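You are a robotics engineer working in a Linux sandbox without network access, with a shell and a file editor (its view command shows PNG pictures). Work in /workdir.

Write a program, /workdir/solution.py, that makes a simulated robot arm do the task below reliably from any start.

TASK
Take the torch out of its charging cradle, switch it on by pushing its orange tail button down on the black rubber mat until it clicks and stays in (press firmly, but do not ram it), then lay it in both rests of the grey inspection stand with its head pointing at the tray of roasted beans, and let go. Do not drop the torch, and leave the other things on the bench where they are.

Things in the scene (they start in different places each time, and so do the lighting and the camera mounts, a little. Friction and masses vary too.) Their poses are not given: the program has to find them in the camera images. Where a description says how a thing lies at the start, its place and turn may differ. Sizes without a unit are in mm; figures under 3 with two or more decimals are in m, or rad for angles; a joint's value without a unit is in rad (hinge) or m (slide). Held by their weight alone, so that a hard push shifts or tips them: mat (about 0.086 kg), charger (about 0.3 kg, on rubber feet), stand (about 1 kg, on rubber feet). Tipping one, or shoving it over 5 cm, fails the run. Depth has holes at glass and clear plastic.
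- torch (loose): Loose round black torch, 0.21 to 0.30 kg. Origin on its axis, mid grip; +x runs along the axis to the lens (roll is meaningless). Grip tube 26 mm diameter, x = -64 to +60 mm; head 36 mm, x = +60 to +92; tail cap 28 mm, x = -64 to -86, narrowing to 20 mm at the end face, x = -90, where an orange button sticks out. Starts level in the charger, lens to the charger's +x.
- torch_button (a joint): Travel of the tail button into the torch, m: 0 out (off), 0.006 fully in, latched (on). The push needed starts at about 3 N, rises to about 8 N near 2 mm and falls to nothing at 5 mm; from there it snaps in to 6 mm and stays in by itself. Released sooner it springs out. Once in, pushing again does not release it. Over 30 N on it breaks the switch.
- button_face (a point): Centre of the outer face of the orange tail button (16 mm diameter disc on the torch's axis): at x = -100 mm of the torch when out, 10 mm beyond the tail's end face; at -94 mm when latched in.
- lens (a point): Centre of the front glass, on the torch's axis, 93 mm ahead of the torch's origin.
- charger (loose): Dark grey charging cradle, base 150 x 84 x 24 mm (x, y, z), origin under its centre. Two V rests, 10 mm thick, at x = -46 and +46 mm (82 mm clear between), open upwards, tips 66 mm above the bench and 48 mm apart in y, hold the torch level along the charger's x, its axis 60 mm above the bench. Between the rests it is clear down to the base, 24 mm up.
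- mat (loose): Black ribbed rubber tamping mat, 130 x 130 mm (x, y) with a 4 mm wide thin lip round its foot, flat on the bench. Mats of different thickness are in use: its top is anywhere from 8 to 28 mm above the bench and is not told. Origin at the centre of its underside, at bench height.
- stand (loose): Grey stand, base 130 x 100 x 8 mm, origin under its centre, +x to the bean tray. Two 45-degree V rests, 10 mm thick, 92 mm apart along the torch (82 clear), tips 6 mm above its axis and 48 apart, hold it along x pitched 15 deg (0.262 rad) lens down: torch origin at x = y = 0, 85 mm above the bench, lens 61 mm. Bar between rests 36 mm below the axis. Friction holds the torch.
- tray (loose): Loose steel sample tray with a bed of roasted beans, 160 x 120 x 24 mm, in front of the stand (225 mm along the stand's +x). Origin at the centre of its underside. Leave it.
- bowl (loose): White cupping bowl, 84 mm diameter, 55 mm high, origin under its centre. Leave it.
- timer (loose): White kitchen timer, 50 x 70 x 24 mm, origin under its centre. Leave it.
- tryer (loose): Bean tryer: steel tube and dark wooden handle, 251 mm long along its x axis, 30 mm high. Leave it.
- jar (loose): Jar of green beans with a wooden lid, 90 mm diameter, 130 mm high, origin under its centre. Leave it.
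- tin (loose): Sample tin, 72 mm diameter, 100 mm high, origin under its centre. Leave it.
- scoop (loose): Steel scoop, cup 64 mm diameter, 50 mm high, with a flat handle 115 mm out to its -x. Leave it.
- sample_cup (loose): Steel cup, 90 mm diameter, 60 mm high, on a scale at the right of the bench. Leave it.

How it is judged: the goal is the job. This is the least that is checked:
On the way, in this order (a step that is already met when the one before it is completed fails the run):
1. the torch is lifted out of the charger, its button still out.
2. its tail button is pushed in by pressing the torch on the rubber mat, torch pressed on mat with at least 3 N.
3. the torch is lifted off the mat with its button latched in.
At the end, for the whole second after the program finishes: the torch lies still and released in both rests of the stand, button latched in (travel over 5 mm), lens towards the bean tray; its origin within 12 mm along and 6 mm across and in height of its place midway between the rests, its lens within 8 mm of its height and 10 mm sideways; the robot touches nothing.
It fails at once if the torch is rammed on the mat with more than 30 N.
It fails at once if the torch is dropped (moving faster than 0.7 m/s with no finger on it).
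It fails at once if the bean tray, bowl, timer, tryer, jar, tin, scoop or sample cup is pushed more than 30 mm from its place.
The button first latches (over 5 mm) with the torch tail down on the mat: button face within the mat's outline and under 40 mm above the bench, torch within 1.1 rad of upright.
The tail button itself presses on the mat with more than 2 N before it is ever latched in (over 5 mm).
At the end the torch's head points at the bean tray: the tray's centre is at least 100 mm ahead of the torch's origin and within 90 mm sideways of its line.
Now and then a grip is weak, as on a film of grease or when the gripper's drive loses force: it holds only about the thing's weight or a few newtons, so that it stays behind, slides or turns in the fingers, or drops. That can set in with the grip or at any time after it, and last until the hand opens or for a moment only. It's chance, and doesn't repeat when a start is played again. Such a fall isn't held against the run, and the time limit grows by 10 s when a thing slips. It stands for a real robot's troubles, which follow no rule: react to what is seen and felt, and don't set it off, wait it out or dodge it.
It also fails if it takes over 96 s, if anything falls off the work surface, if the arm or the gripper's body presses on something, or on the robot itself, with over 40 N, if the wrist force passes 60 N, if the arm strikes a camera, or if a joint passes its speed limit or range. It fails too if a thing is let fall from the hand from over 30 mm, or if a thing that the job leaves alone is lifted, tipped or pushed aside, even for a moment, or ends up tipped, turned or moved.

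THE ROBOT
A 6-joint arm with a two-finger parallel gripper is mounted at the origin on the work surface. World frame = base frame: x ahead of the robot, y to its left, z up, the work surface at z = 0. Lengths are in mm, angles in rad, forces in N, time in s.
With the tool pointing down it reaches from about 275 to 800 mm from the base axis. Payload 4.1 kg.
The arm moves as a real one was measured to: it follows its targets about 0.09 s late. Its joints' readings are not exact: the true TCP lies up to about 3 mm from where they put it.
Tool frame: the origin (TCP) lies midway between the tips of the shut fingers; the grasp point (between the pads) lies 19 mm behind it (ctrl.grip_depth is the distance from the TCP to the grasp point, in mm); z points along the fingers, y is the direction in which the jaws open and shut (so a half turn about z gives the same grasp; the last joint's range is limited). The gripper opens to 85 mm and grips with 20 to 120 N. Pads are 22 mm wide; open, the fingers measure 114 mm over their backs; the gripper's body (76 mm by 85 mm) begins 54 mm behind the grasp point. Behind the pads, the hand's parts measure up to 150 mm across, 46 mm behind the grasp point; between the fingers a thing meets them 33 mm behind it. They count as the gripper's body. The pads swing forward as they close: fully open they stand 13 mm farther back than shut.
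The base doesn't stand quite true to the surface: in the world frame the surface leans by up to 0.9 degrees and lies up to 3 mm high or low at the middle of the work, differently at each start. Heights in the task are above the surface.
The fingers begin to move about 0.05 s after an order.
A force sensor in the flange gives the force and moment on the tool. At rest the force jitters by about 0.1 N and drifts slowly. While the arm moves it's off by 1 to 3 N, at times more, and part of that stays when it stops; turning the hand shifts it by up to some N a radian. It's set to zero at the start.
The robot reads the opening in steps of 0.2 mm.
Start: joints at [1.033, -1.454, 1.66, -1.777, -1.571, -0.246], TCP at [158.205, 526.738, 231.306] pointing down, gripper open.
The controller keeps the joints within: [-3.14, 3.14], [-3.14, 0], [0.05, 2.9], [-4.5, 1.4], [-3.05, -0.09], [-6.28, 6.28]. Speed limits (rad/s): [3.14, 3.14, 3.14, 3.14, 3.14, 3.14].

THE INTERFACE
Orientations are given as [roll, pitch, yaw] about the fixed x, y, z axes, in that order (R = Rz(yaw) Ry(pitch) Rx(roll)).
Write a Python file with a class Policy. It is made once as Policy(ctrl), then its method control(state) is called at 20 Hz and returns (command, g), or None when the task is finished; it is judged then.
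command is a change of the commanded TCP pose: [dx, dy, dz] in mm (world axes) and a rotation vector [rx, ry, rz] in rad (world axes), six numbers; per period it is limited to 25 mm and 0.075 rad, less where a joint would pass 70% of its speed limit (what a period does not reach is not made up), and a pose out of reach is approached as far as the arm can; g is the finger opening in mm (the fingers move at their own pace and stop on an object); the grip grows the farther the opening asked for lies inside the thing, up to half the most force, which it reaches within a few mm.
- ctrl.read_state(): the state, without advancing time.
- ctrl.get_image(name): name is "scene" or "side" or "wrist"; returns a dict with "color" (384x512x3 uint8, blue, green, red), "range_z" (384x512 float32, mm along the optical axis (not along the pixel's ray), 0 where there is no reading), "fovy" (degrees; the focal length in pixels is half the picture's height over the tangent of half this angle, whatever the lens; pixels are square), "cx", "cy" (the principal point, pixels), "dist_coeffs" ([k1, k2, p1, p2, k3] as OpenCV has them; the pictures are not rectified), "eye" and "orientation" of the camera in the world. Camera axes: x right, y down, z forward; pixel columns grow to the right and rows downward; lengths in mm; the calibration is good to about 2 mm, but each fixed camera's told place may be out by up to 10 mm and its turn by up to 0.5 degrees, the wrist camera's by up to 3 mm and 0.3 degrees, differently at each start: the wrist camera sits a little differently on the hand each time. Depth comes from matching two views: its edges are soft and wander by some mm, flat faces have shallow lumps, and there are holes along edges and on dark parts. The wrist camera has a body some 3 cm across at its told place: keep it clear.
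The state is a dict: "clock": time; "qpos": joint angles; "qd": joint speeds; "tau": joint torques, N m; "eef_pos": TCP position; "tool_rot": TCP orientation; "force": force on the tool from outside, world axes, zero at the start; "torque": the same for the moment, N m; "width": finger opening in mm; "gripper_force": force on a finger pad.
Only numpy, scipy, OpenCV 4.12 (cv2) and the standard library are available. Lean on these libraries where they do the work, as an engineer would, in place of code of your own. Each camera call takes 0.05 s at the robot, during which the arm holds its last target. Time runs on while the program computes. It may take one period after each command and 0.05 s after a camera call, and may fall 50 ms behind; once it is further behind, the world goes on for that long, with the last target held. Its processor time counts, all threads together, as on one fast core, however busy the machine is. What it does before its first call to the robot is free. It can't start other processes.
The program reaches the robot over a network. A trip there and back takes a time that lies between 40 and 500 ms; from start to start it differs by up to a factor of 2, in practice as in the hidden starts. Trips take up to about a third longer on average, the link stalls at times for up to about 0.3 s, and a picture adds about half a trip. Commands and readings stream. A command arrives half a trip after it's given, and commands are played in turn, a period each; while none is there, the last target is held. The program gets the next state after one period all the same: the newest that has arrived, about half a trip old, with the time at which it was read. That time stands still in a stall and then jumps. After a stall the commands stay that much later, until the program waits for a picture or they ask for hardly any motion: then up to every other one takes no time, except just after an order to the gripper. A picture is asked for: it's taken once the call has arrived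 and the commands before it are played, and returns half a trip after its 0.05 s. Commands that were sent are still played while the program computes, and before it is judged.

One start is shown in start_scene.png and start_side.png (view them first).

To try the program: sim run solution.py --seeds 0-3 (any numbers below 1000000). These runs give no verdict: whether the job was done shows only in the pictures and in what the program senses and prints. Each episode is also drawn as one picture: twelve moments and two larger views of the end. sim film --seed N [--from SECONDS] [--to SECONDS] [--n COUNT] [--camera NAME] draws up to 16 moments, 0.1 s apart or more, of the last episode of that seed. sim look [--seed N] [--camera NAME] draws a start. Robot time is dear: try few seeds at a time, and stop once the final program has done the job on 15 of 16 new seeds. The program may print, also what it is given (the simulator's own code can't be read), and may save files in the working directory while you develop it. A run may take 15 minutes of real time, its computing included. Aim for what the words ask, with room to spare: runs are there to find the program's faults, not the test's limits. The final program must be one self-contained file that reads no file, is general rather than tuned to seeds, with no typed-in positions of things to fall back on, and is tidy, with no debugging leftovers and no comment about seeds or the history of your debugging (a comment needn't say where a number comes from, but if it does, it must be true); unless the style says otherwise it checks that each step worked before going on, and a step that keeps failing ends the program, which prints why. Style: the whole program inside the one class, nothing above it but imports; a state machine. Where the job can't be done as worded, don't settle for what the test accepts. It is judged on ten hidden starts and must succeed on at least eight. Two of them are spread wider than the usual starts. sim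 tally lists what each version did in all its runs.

View /workdir/start_scene.png

View /workdir/start_side.png

```bash
cd /workdir; ls -la; sim --help; sim run --help; sim look --help; sim film --help; nproc; python3 -V
```

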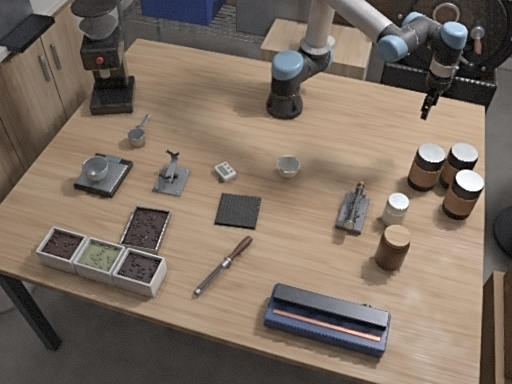

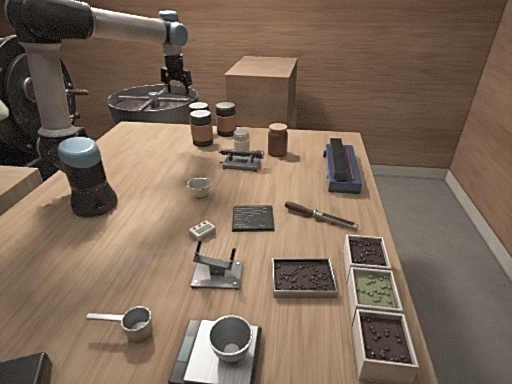

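```text
total 616
drwxr-xr-x  3 agent agent   4096 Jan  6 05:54 .
drwxr-xr-x 23 root  root    4096 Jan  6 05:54 ..
drwxr-xr-x  2 agent agent   4096 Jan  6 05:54 pics
-rw-r--r--  1 agent agent 300159 Jan  1  1970 start_scene.png
-rw-r--r--  1 agent agent 314372 Jan  1  1970 start_side.png
usage: sim [-h] {run,look,film,tally} ...

positional arguments:
  {run,look,film,tally}

options:
  -h, --help            show this help message and exit
usage: sim run [-h] [--seeds SEEDS] [--film] program

positional arguments:
  program

options:
  -h, --help     show this help message and exit
  --seeds SEEDS
  --film
usage: sim look [-h] [--seed SEED] [--camera CAMERA]

options:
  -h, --help       show this help message and exit
  --seed SEED
  --camera CAMERA
usage: sim film [-h] [--seed SEED] [--from START] [--to STOP] [--n N]
                [--camera CAMERA]

options:
  -h, --help       show this help message and exit
  --seed SEED
  --from START
  --to STOP
  --n N
  --camera CAMERA
4
Python 3.13.15
```

```bash
cd /workdir; for s in 1 2 3 4 5 6; do sim look --seed $s --camera scene; done; sim look --seed 1 --camera wrist; ls pics; python3 -c "import cv2,scipy,numpy;print(cv2.__version__,scipy.__version__,numpy.__version__)"; python3 -c "import matplotlib"
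```

```text
picture: /workdir/pics/look_1.png
picture: /workdir/pics/look_2.png
picture: /workdir/pics/look_3.png
picture: /workdir/pics/look_4.png
picture: /workdir/pics/look_5.png
picture: /workdir/pics/look_6.png
picture: /workdir/pics/look_7.png
look_1.png
look_2.png
look_3.png
look_4.png
look_5.png
look_6.png
look_7.png
4.12.0 1.16.1 2.3.5
Traceback (most recent call last):
  File "<string>", line 1, in <module>
    import matplotlib
ModuleNotFoundError: No module named 'matplotlib'
```

```bash
cd /workdir; python3 -c "
import cv2,numpy as np
im=[cv2.imread(f'pics/look_{i}.png') for i in range(1,8)]
print([i.shape for i in im])
cv2.imwrite('m.png',np.vstack([np.hstack(im[:3]),np.hstack(im[3:6])]))"
```

View /workdir/m.png

View /workdir/pics/look_7.png

```text
[(384, 512, 3), (384, 512, 3), (384, 512, 3), (384, 512, 3), (384, 512, 3), (384, 512, 3), (384, 512, 3)]
```

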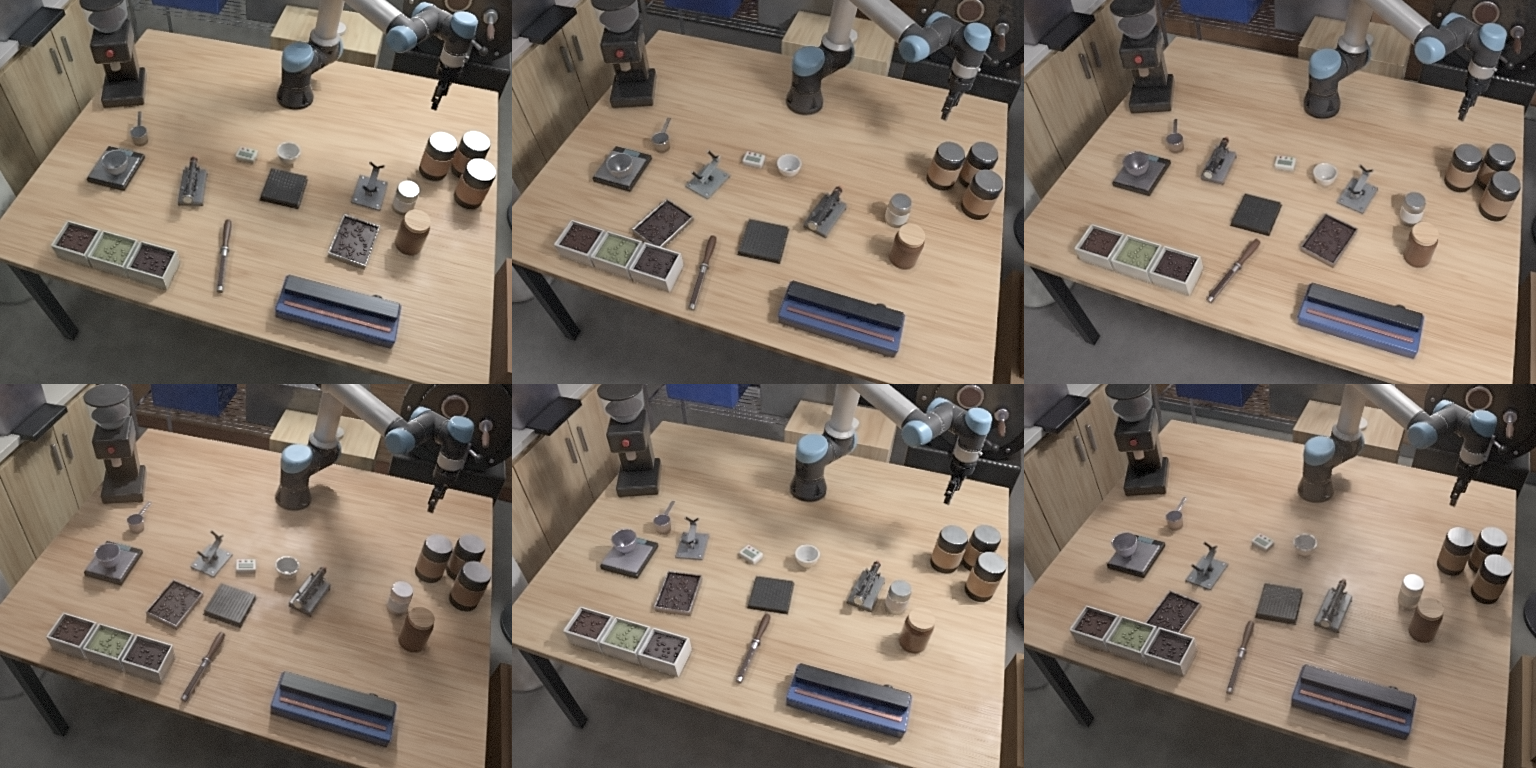

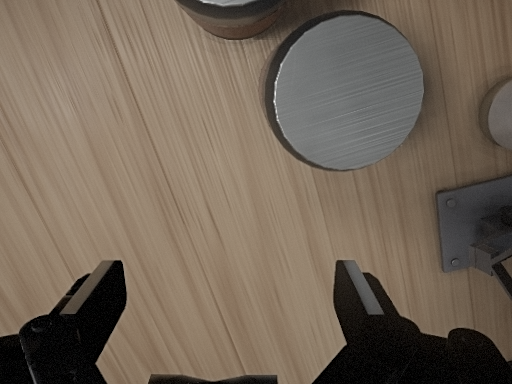

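```bash
cd /workdir; mkdir -p data; cat > probe0.py <<'E'
import numpy as np, pickle, glob
class Policy:
    def __init__(s,ctrl): s.c=ctrl
    def control(s,st):
        d={n:s.c.get_image(n) for n in ('scene','side','wrist')}
        d['st']=st
        k=len(glob.glob('/workdir/data/s_*.pkl'))
        import os
        tag='%d'%(abs(hash(tuple(np.round(d['scene']['eye'],3))))%100000)
        pickle.dump(d,open('/workdir/data/s_%s.pkl'%tag,'wb'))
        print(tag,st,s.c.read_state()['clock'],s.c.grip_depth)
        for n in ('scene','side','wrist'): print(n,{k:v for k,v in d[n].items() if k not in('color','range_z')})
        return None
E
time sim run probe0.py --seeds 0-1; ls data pics
```

```text
seed 0: ran (2.76 s)
  peaks (forces smoothed over 0.04 s; joint_speed as a share of its limit): {'wrist_N': 0.02, 'joint_speed': 0.0}
  printed:
    12796 {'clock': 0.0, 'qpos': array([ 1.032888, -1.453512,  1.660032, -1.777296, -1.5708  , -0.246132]), 'qd': array([ 7.34657505e-04, -3.46513993e-04, -2.08942267e-03, -2.17410849e-04,
           -2.15853306e-03,  1.00214650e-05]), 'tau': array([-1.69247655e-02, -2.81930214e+01, -2.26230441e+01, -2.50630732e+00,
           -1.16610169e-02,  2.04824763e-03]), 'eef_pos': array([158.20472096, 526.72436757, 231.29665076]), 'tool_rot': array([-3.14159126e+00,  2.06091810e-05,  1.27902000e+00]), 'force': array([0., 0., 0.]), 'torque': array([-7.81701398e-05, -1.09987884e-03,  6.65328149e-04]), 'gripper_force': 0.0, 'width': 85.34} 1.2917 18.700000000000003
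    scene {'fovy': 41.555294085531656, 'cx': 259.0383953344604, 'cy': 199.86168093275364, 'dist_coeffs': array([-0.10474842,  0.        ,  0.        ,  0.        ,  0.        ]), 'eye': array([1564.305647  ,  320.80321801, 1343.14858233]), 'orientation': array([-2.45687276, -0.01790423,  1.86434212])}
    side {'fovy': 58.233319857414614, 'cx': 255.28744025876907, 'cy': 194.64516353098992, 'dist_coeffs': array([0.00981592, 0.        , 0.        , 0.        , 0.        ]), 'eye': array([ 688.98986924, -925.26068681,  689.34356945]), 'orientation': array([-2.14040072,  0.01415342,  0.11304673])}
    wrist {'fovy': 55.72535149574218, 'cx': 252.34692771541975, 'cy': 189.99266319509536, 'dist_coeffs': array([-0.05471251,  0.        ,  0.        ,  0.        ,  0.        ]), 'eye': array([187.71854604, 599.9549233 , 373.0498968 ]), 'orientation': array([ 2.83090127e+00, -6.24214499e-04, -2.93639356e-01])}
seed 1: ran (2.94 s)
  peaks (forces smoothed over 0.04 s; joint_speed as a share of its limit): {'wrist_N': 0.02, 'joint_speed': 0.0}
  printed:
    40028 {'clock': 0.0, 'qpos': array([ 1.0329  , -1.453488,  1.660008, -1.777308, -1.5708  , -0.246096]), 'qd': array([-0.00011989,  0.00031972, -0.00146124, -0.00021636,  0.00145509,
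            0.00153946]), 'tau': array([-4.05041042e-01, -2.76493127e+01, -2.27020610e+01, -2.52831556e+00,
           -1.52210965e-02,  4.82691738e-03]), 'eef_pos': array([158.20527098, 526.73778297, 231.29665703]), 'tool_rot': array([3.14159112e+00, 8.97078027e-06, 1.27899600e+00]), 'force': array([0., 0., 0.]), 'torque': array([0.01274822, 0.00849832, 0.00480367]), 'gripper_force': 0.0, 'width': 85.34} 1.4667 18.700000000000003
    scene {'fovy': 41.555294085531656, 'cx': 259.0383953344604, 'cy': 199.86168093275364, 'dist_coeffs': array([-0.10474842,  0.        ,  0.        ,  0.        ,  0.        ]), 'eye': array([1566.34073535,  355.01767967, 1322.35554246]), 'orientation': array([-2.46506721,  0.00807791,  1.87762618])}
    side {'fovy': 58.233319857414614, 'cx': 255.28744025876907, 'cy': 194.64516353098992, 'dist_coeffs': array([0.00981592, 0.        , 0.        , 0.        , 0.        ]), 'eye': array([ 713.97617622, -921.88516653,  690.02528391]), 'orientation': array([-2.13330524,  0.0207711 ,  0.14605286])}
    wrist {'fovy': 55.72535149574218, 'cx': 252.34692771541975, 'cy': 189.99266319509536, 'dist_coeffs': array([-0.05471251,  0.        ,  0.        ,  0.        ,  0.        ]), 'eye': array([187.716238  , 599.95597404, 373.05134833]), 'orientation': array([ 2.83090141e+00, -6.24233624e-04, -2.93639325e-01])}
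2 run
data:
s_12796.pkl
s_40028.pkl

pics:
look_1.png
look_2.png
look_3.png
look_4.png
look_5.png
look_6.png
look_7.png

real	0m19.247s
user	0m0.063s
sys	0m0.035s
```

```bash
cd /workdir; cat > lib.py <<'E'
import numpy as np, cv2, pickle
from scipy.spatial.transform import Rotation as Rot
def rpy(a): return Rot.from_euler('xyz',a).as_matrix()
def K(im):
    f=192/np.tan(np.radians(im['fovy'])/2); return np.array([[f,0,im['cx']],[0,f,im['cy']],[0,0,1]])
def cloud(im):
    u,v=np.meshgrid(np.arange(512.),np.arange(384.))
    n=cv2.undistortPoints(np.stack([u,v],-1).reshape(-1,1,2),K(im),im['dist_coeffs']).reshape(384,512,2)
    z=im['range_z']; P=np.dstack([n*z[...,None],z])
    return P@rpy(im['orientation']).T+im['eye'], z>0
def hm(P,ok,lo=-10,hi=110):
    c=cv2.applyColorMap(np.clip((P[...,2]-lo)/(hi-lo)*255,0,255).astype(np.uint8),cv2.COLORMAP_TURBO); c[~ok]=0; return c
def fk(q):
    d=[162.5,0,0,133.3,99.7,99.6];a=[0,-425,-392.2,0,0,0];al=[np.pi/2,0,0,np.pi/2,-np.pi/2,0]
    T=np.diag([-1.,-1,1,1]);out=[]
    for i in range(6):
        c,s=np.cos(q[i]),np.sin(q[i]);ca,sa=np.cos(al[i]),np.sin(al[i])
        T=T@np.array([[c,-s*ca,s*sa,a[i]*c],[s,c*ca,-c*sa,a[i]*s],[0,sa,ca,d[i]],[0,0,0,1]]);out.append(T)
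    return out
E
python3 -c "
from lib import *
np.set_printoptions(precision=3,suppress=True)
d=pickle.load(open('data/s_40028.pkl','rb'))
st=d['st'];R=rpy(st['tool_rot'])
T=fk(st['qpos'])[-1];print(T,R,st['eef_pos'])
w=d['wrist'];print(R.T@(w['eye']-st['eef_pos']),R.T@rpy(w['orientation']))
rows=[]
for n in('scene','side','wrist'):
    P,ok=cloud(d[n]);rows.append(np.hstack([d[n]['color'],hm(P,ok)]))
    print(d[n]['range_z'][ok].min())
cv2.imwrite('m.png',cv2.resize(np.vstack(rows),None,fx=1.5,fy=1.5))
"
```

View /workdir/m.png

```text
[[  0.958  -0.288  -0.    158.753]
 [ -0.288  -0.958  -0.    526.291]
 [  0.      0.     -1.    404.556]
 [  0.      0.      0.      1.   ]] [[ 0.288  0.958 -0.   ]
 [ 0.958 -0.288 -0.   ]
 [-0.     0.    -1.   ]] [158.205 526.738 231.297]
[  78.611    7.2   -141.755] [[-0.002 -0.952 -0.306]
 [ 1.    -0.002  0.   ]
 [-0.001 -0.306  0.952]]
1305.2521
637.6419
74.18488
```

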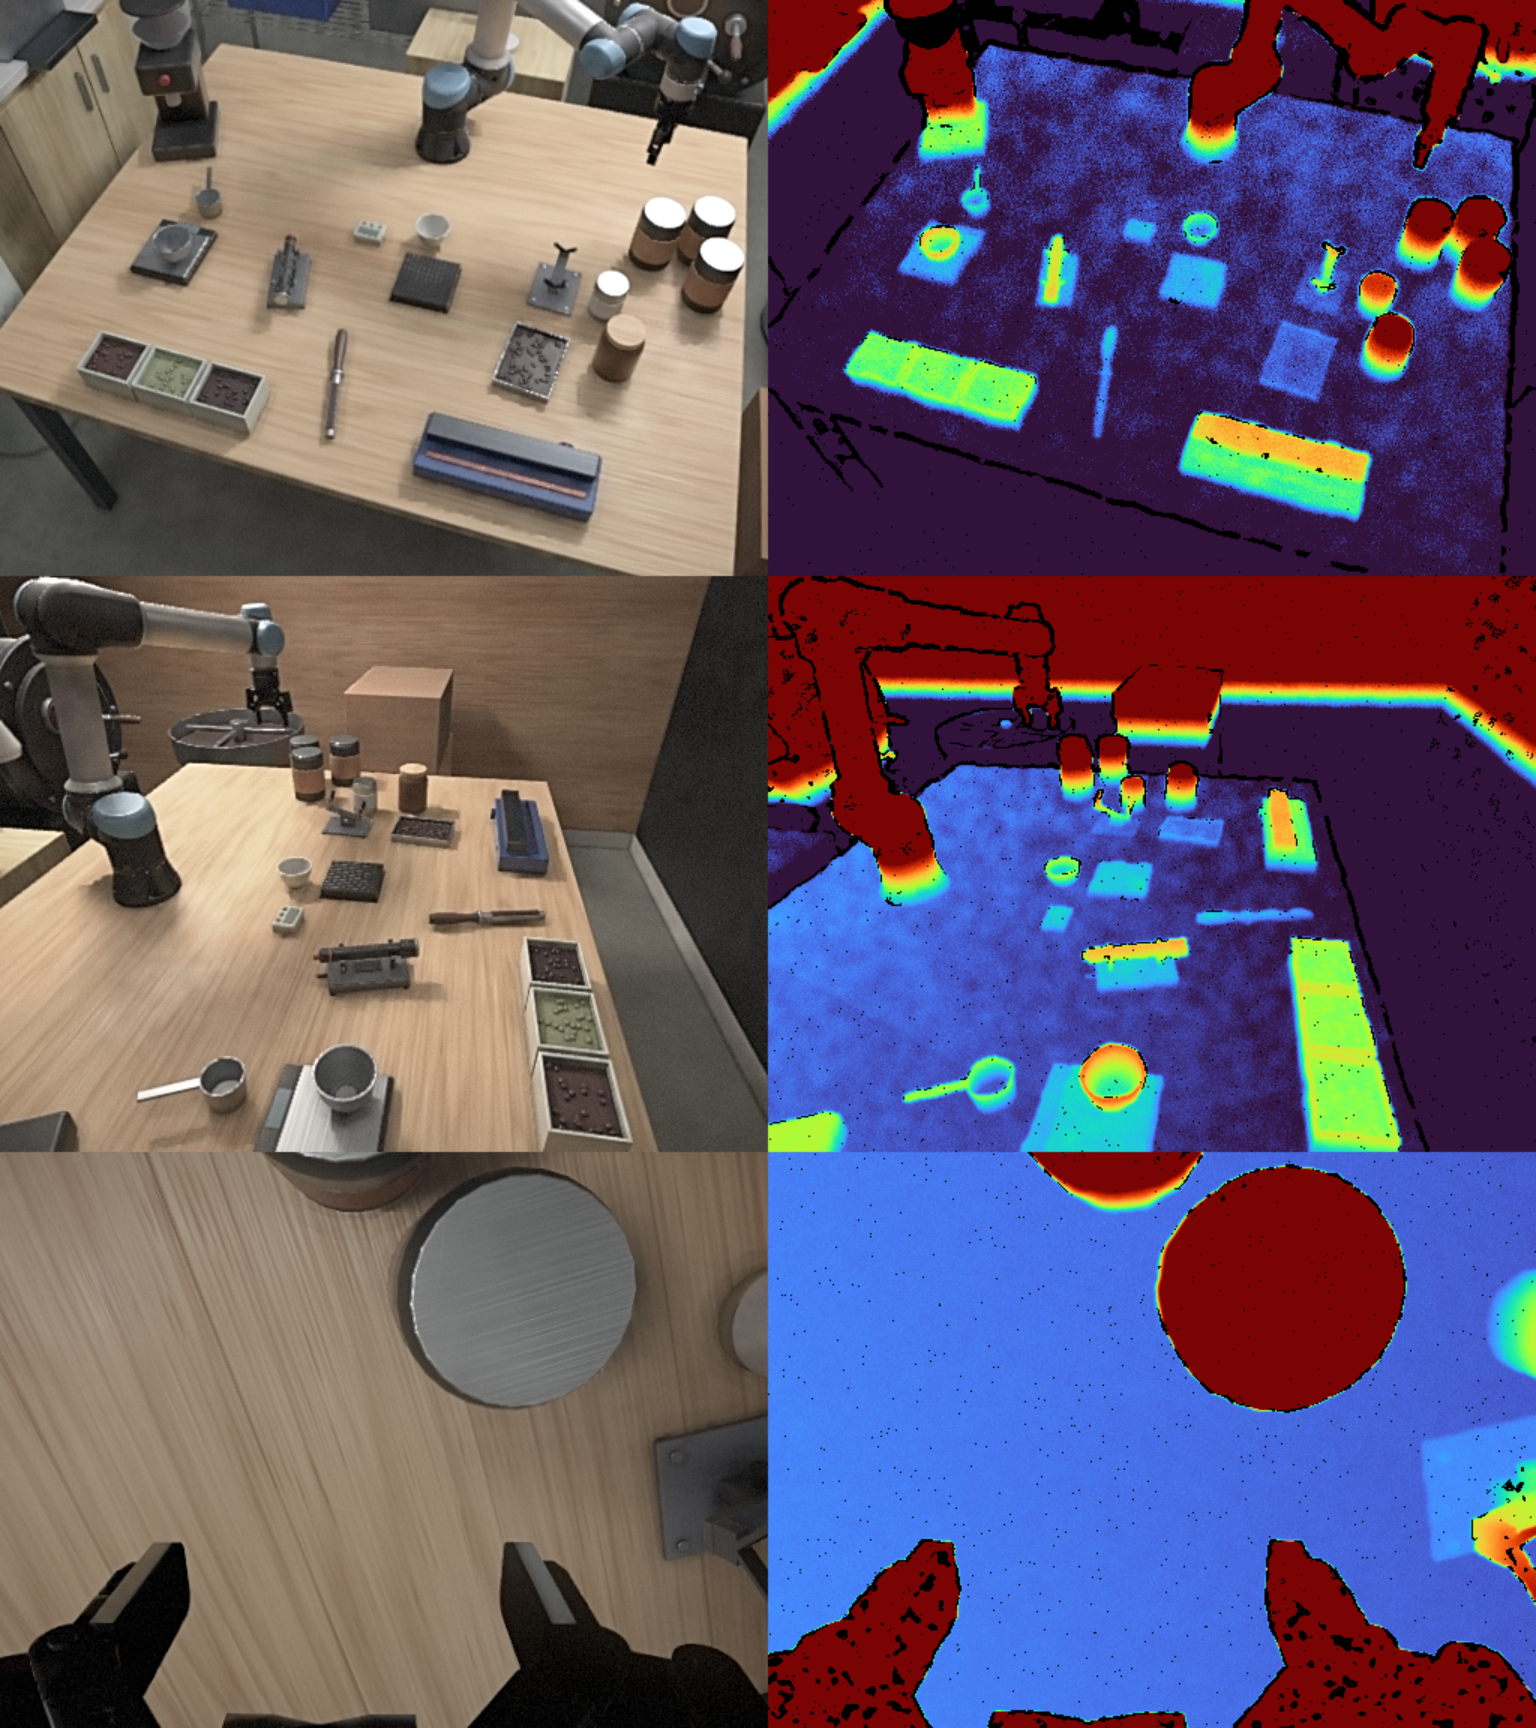

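```bash
cd /workdir; sed -i '/for n in (.scene.,.side.,.wrist.): print/d; s/print(tag,st,.*/print(tag)/' probe0.py; sim run probe0.py --seeds 2-11 | grep -v -e peaks -e printed; cat > v.py <<'E'
from lib import *
import glob
def plane(P,ok):
    m=ok&(abs(P[...,2])<30)&(P[...,0]>150)&(P[...,0]<950)&(abs(P[...,1])<600)
    Q=P[m][::5];A=np.c_[Q[:,:2],np.ones(len(Q))];k=np.ones(len(Q),bool)
    for t in(12,8,5,4,4):
        c=np.linalg.lstsq(A[k],Q[k,2],rcond=None)[0];k=abs(A@c-Q[:,2])<t
    return c
ims=[]
for f in sorted(glob.glob('data/s_*')):
    d=pickle.load(open(f,'rb'));H=np.full((200,300),-50.);C=np.zeros((200,300,3),np.uint8)
    for n in('scene',):
        P,ok=cloud(d[n]);c=plane(P,ok);print(f,c.round(4))
        Q=P[ok];col=d[n]['color'][ok];h=Q[:,2]-Q[:,:2]@c[:2]-c[2]
        i=((Q[:,0]-100)/5).astype(int);j=((Q[:,1]+750)/5).astype(int);m=(i>=0)&(i<200)&(j>=0)&(j<300)&(h<200)
        o=np.argsort(h[m]);H[i[m][o],j[m][o]]=h[m][o];C[i[m][o],j[m][o]]=col[m][o]
    ims.append(np.hstack([hm(H[...,None].repeat(3,2),H>-40),C]))
cv2.imwrite('m.png',np.vstack([np.hstack(ims[i:i+3]) for i in range(0,12,3)]))
E
python3 v.py
```

View /workdir/m.png

```text
seed 2: ran (2.69 s)
    41392
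seed 3: ran (3.33 s)
    90810
seed 4: ran (2.73 s)
    39993
seed 5: ran (3.44 s)
    98193
seed 6: ran (3.19 s)
    78392
seed 7: ran (3.39 s)
    16446
seed 8: ran (3.86 s)
    87887
seed 9: ran (2.78 s)
    48203
seed 10: ran (3.68 s)
    44423
seed 11: ran (3.0 s)
    36879
10 run
data/s_12796.pkl [-4.30000e-03  1.40000e-02  1.81004e+01]
data/s_16446.pkl [2.1000e-03 1.4000e-02 6.6654e+00]
data/s_36879.pkl [ 2.0000e-03 -7.7000e-03 -2.6102e+00]
data/s_39993.pkl [-1.38000e-02 -3.90000e-03  2.49178e+01]
data/s_40028.pkl [-0.0097  0.003  -2.9965]
data/s_41392.pkl [ 3.0000e-04  1.5500e-02 -7.2895e+00]
data/s_44423.pkl [-0.0057  0.0105  4.88  ]
data/s_48203.pkl [-9.000e-03 -4.000e-04  9.809e-01]
data/s_78392.pkl [-9.1000e-03  4.7000e-03  7.2697e+00]
data/s_87887.pkl [ 0.0009 -0.0089  0.3697]
data/s_90810.pkl [ 1.75000e-02  1.40000e-03 -1.43702e+01]
data/s_98193.pkl [-3.4000e-03  8.0000e-03  7.3279e+00]
```

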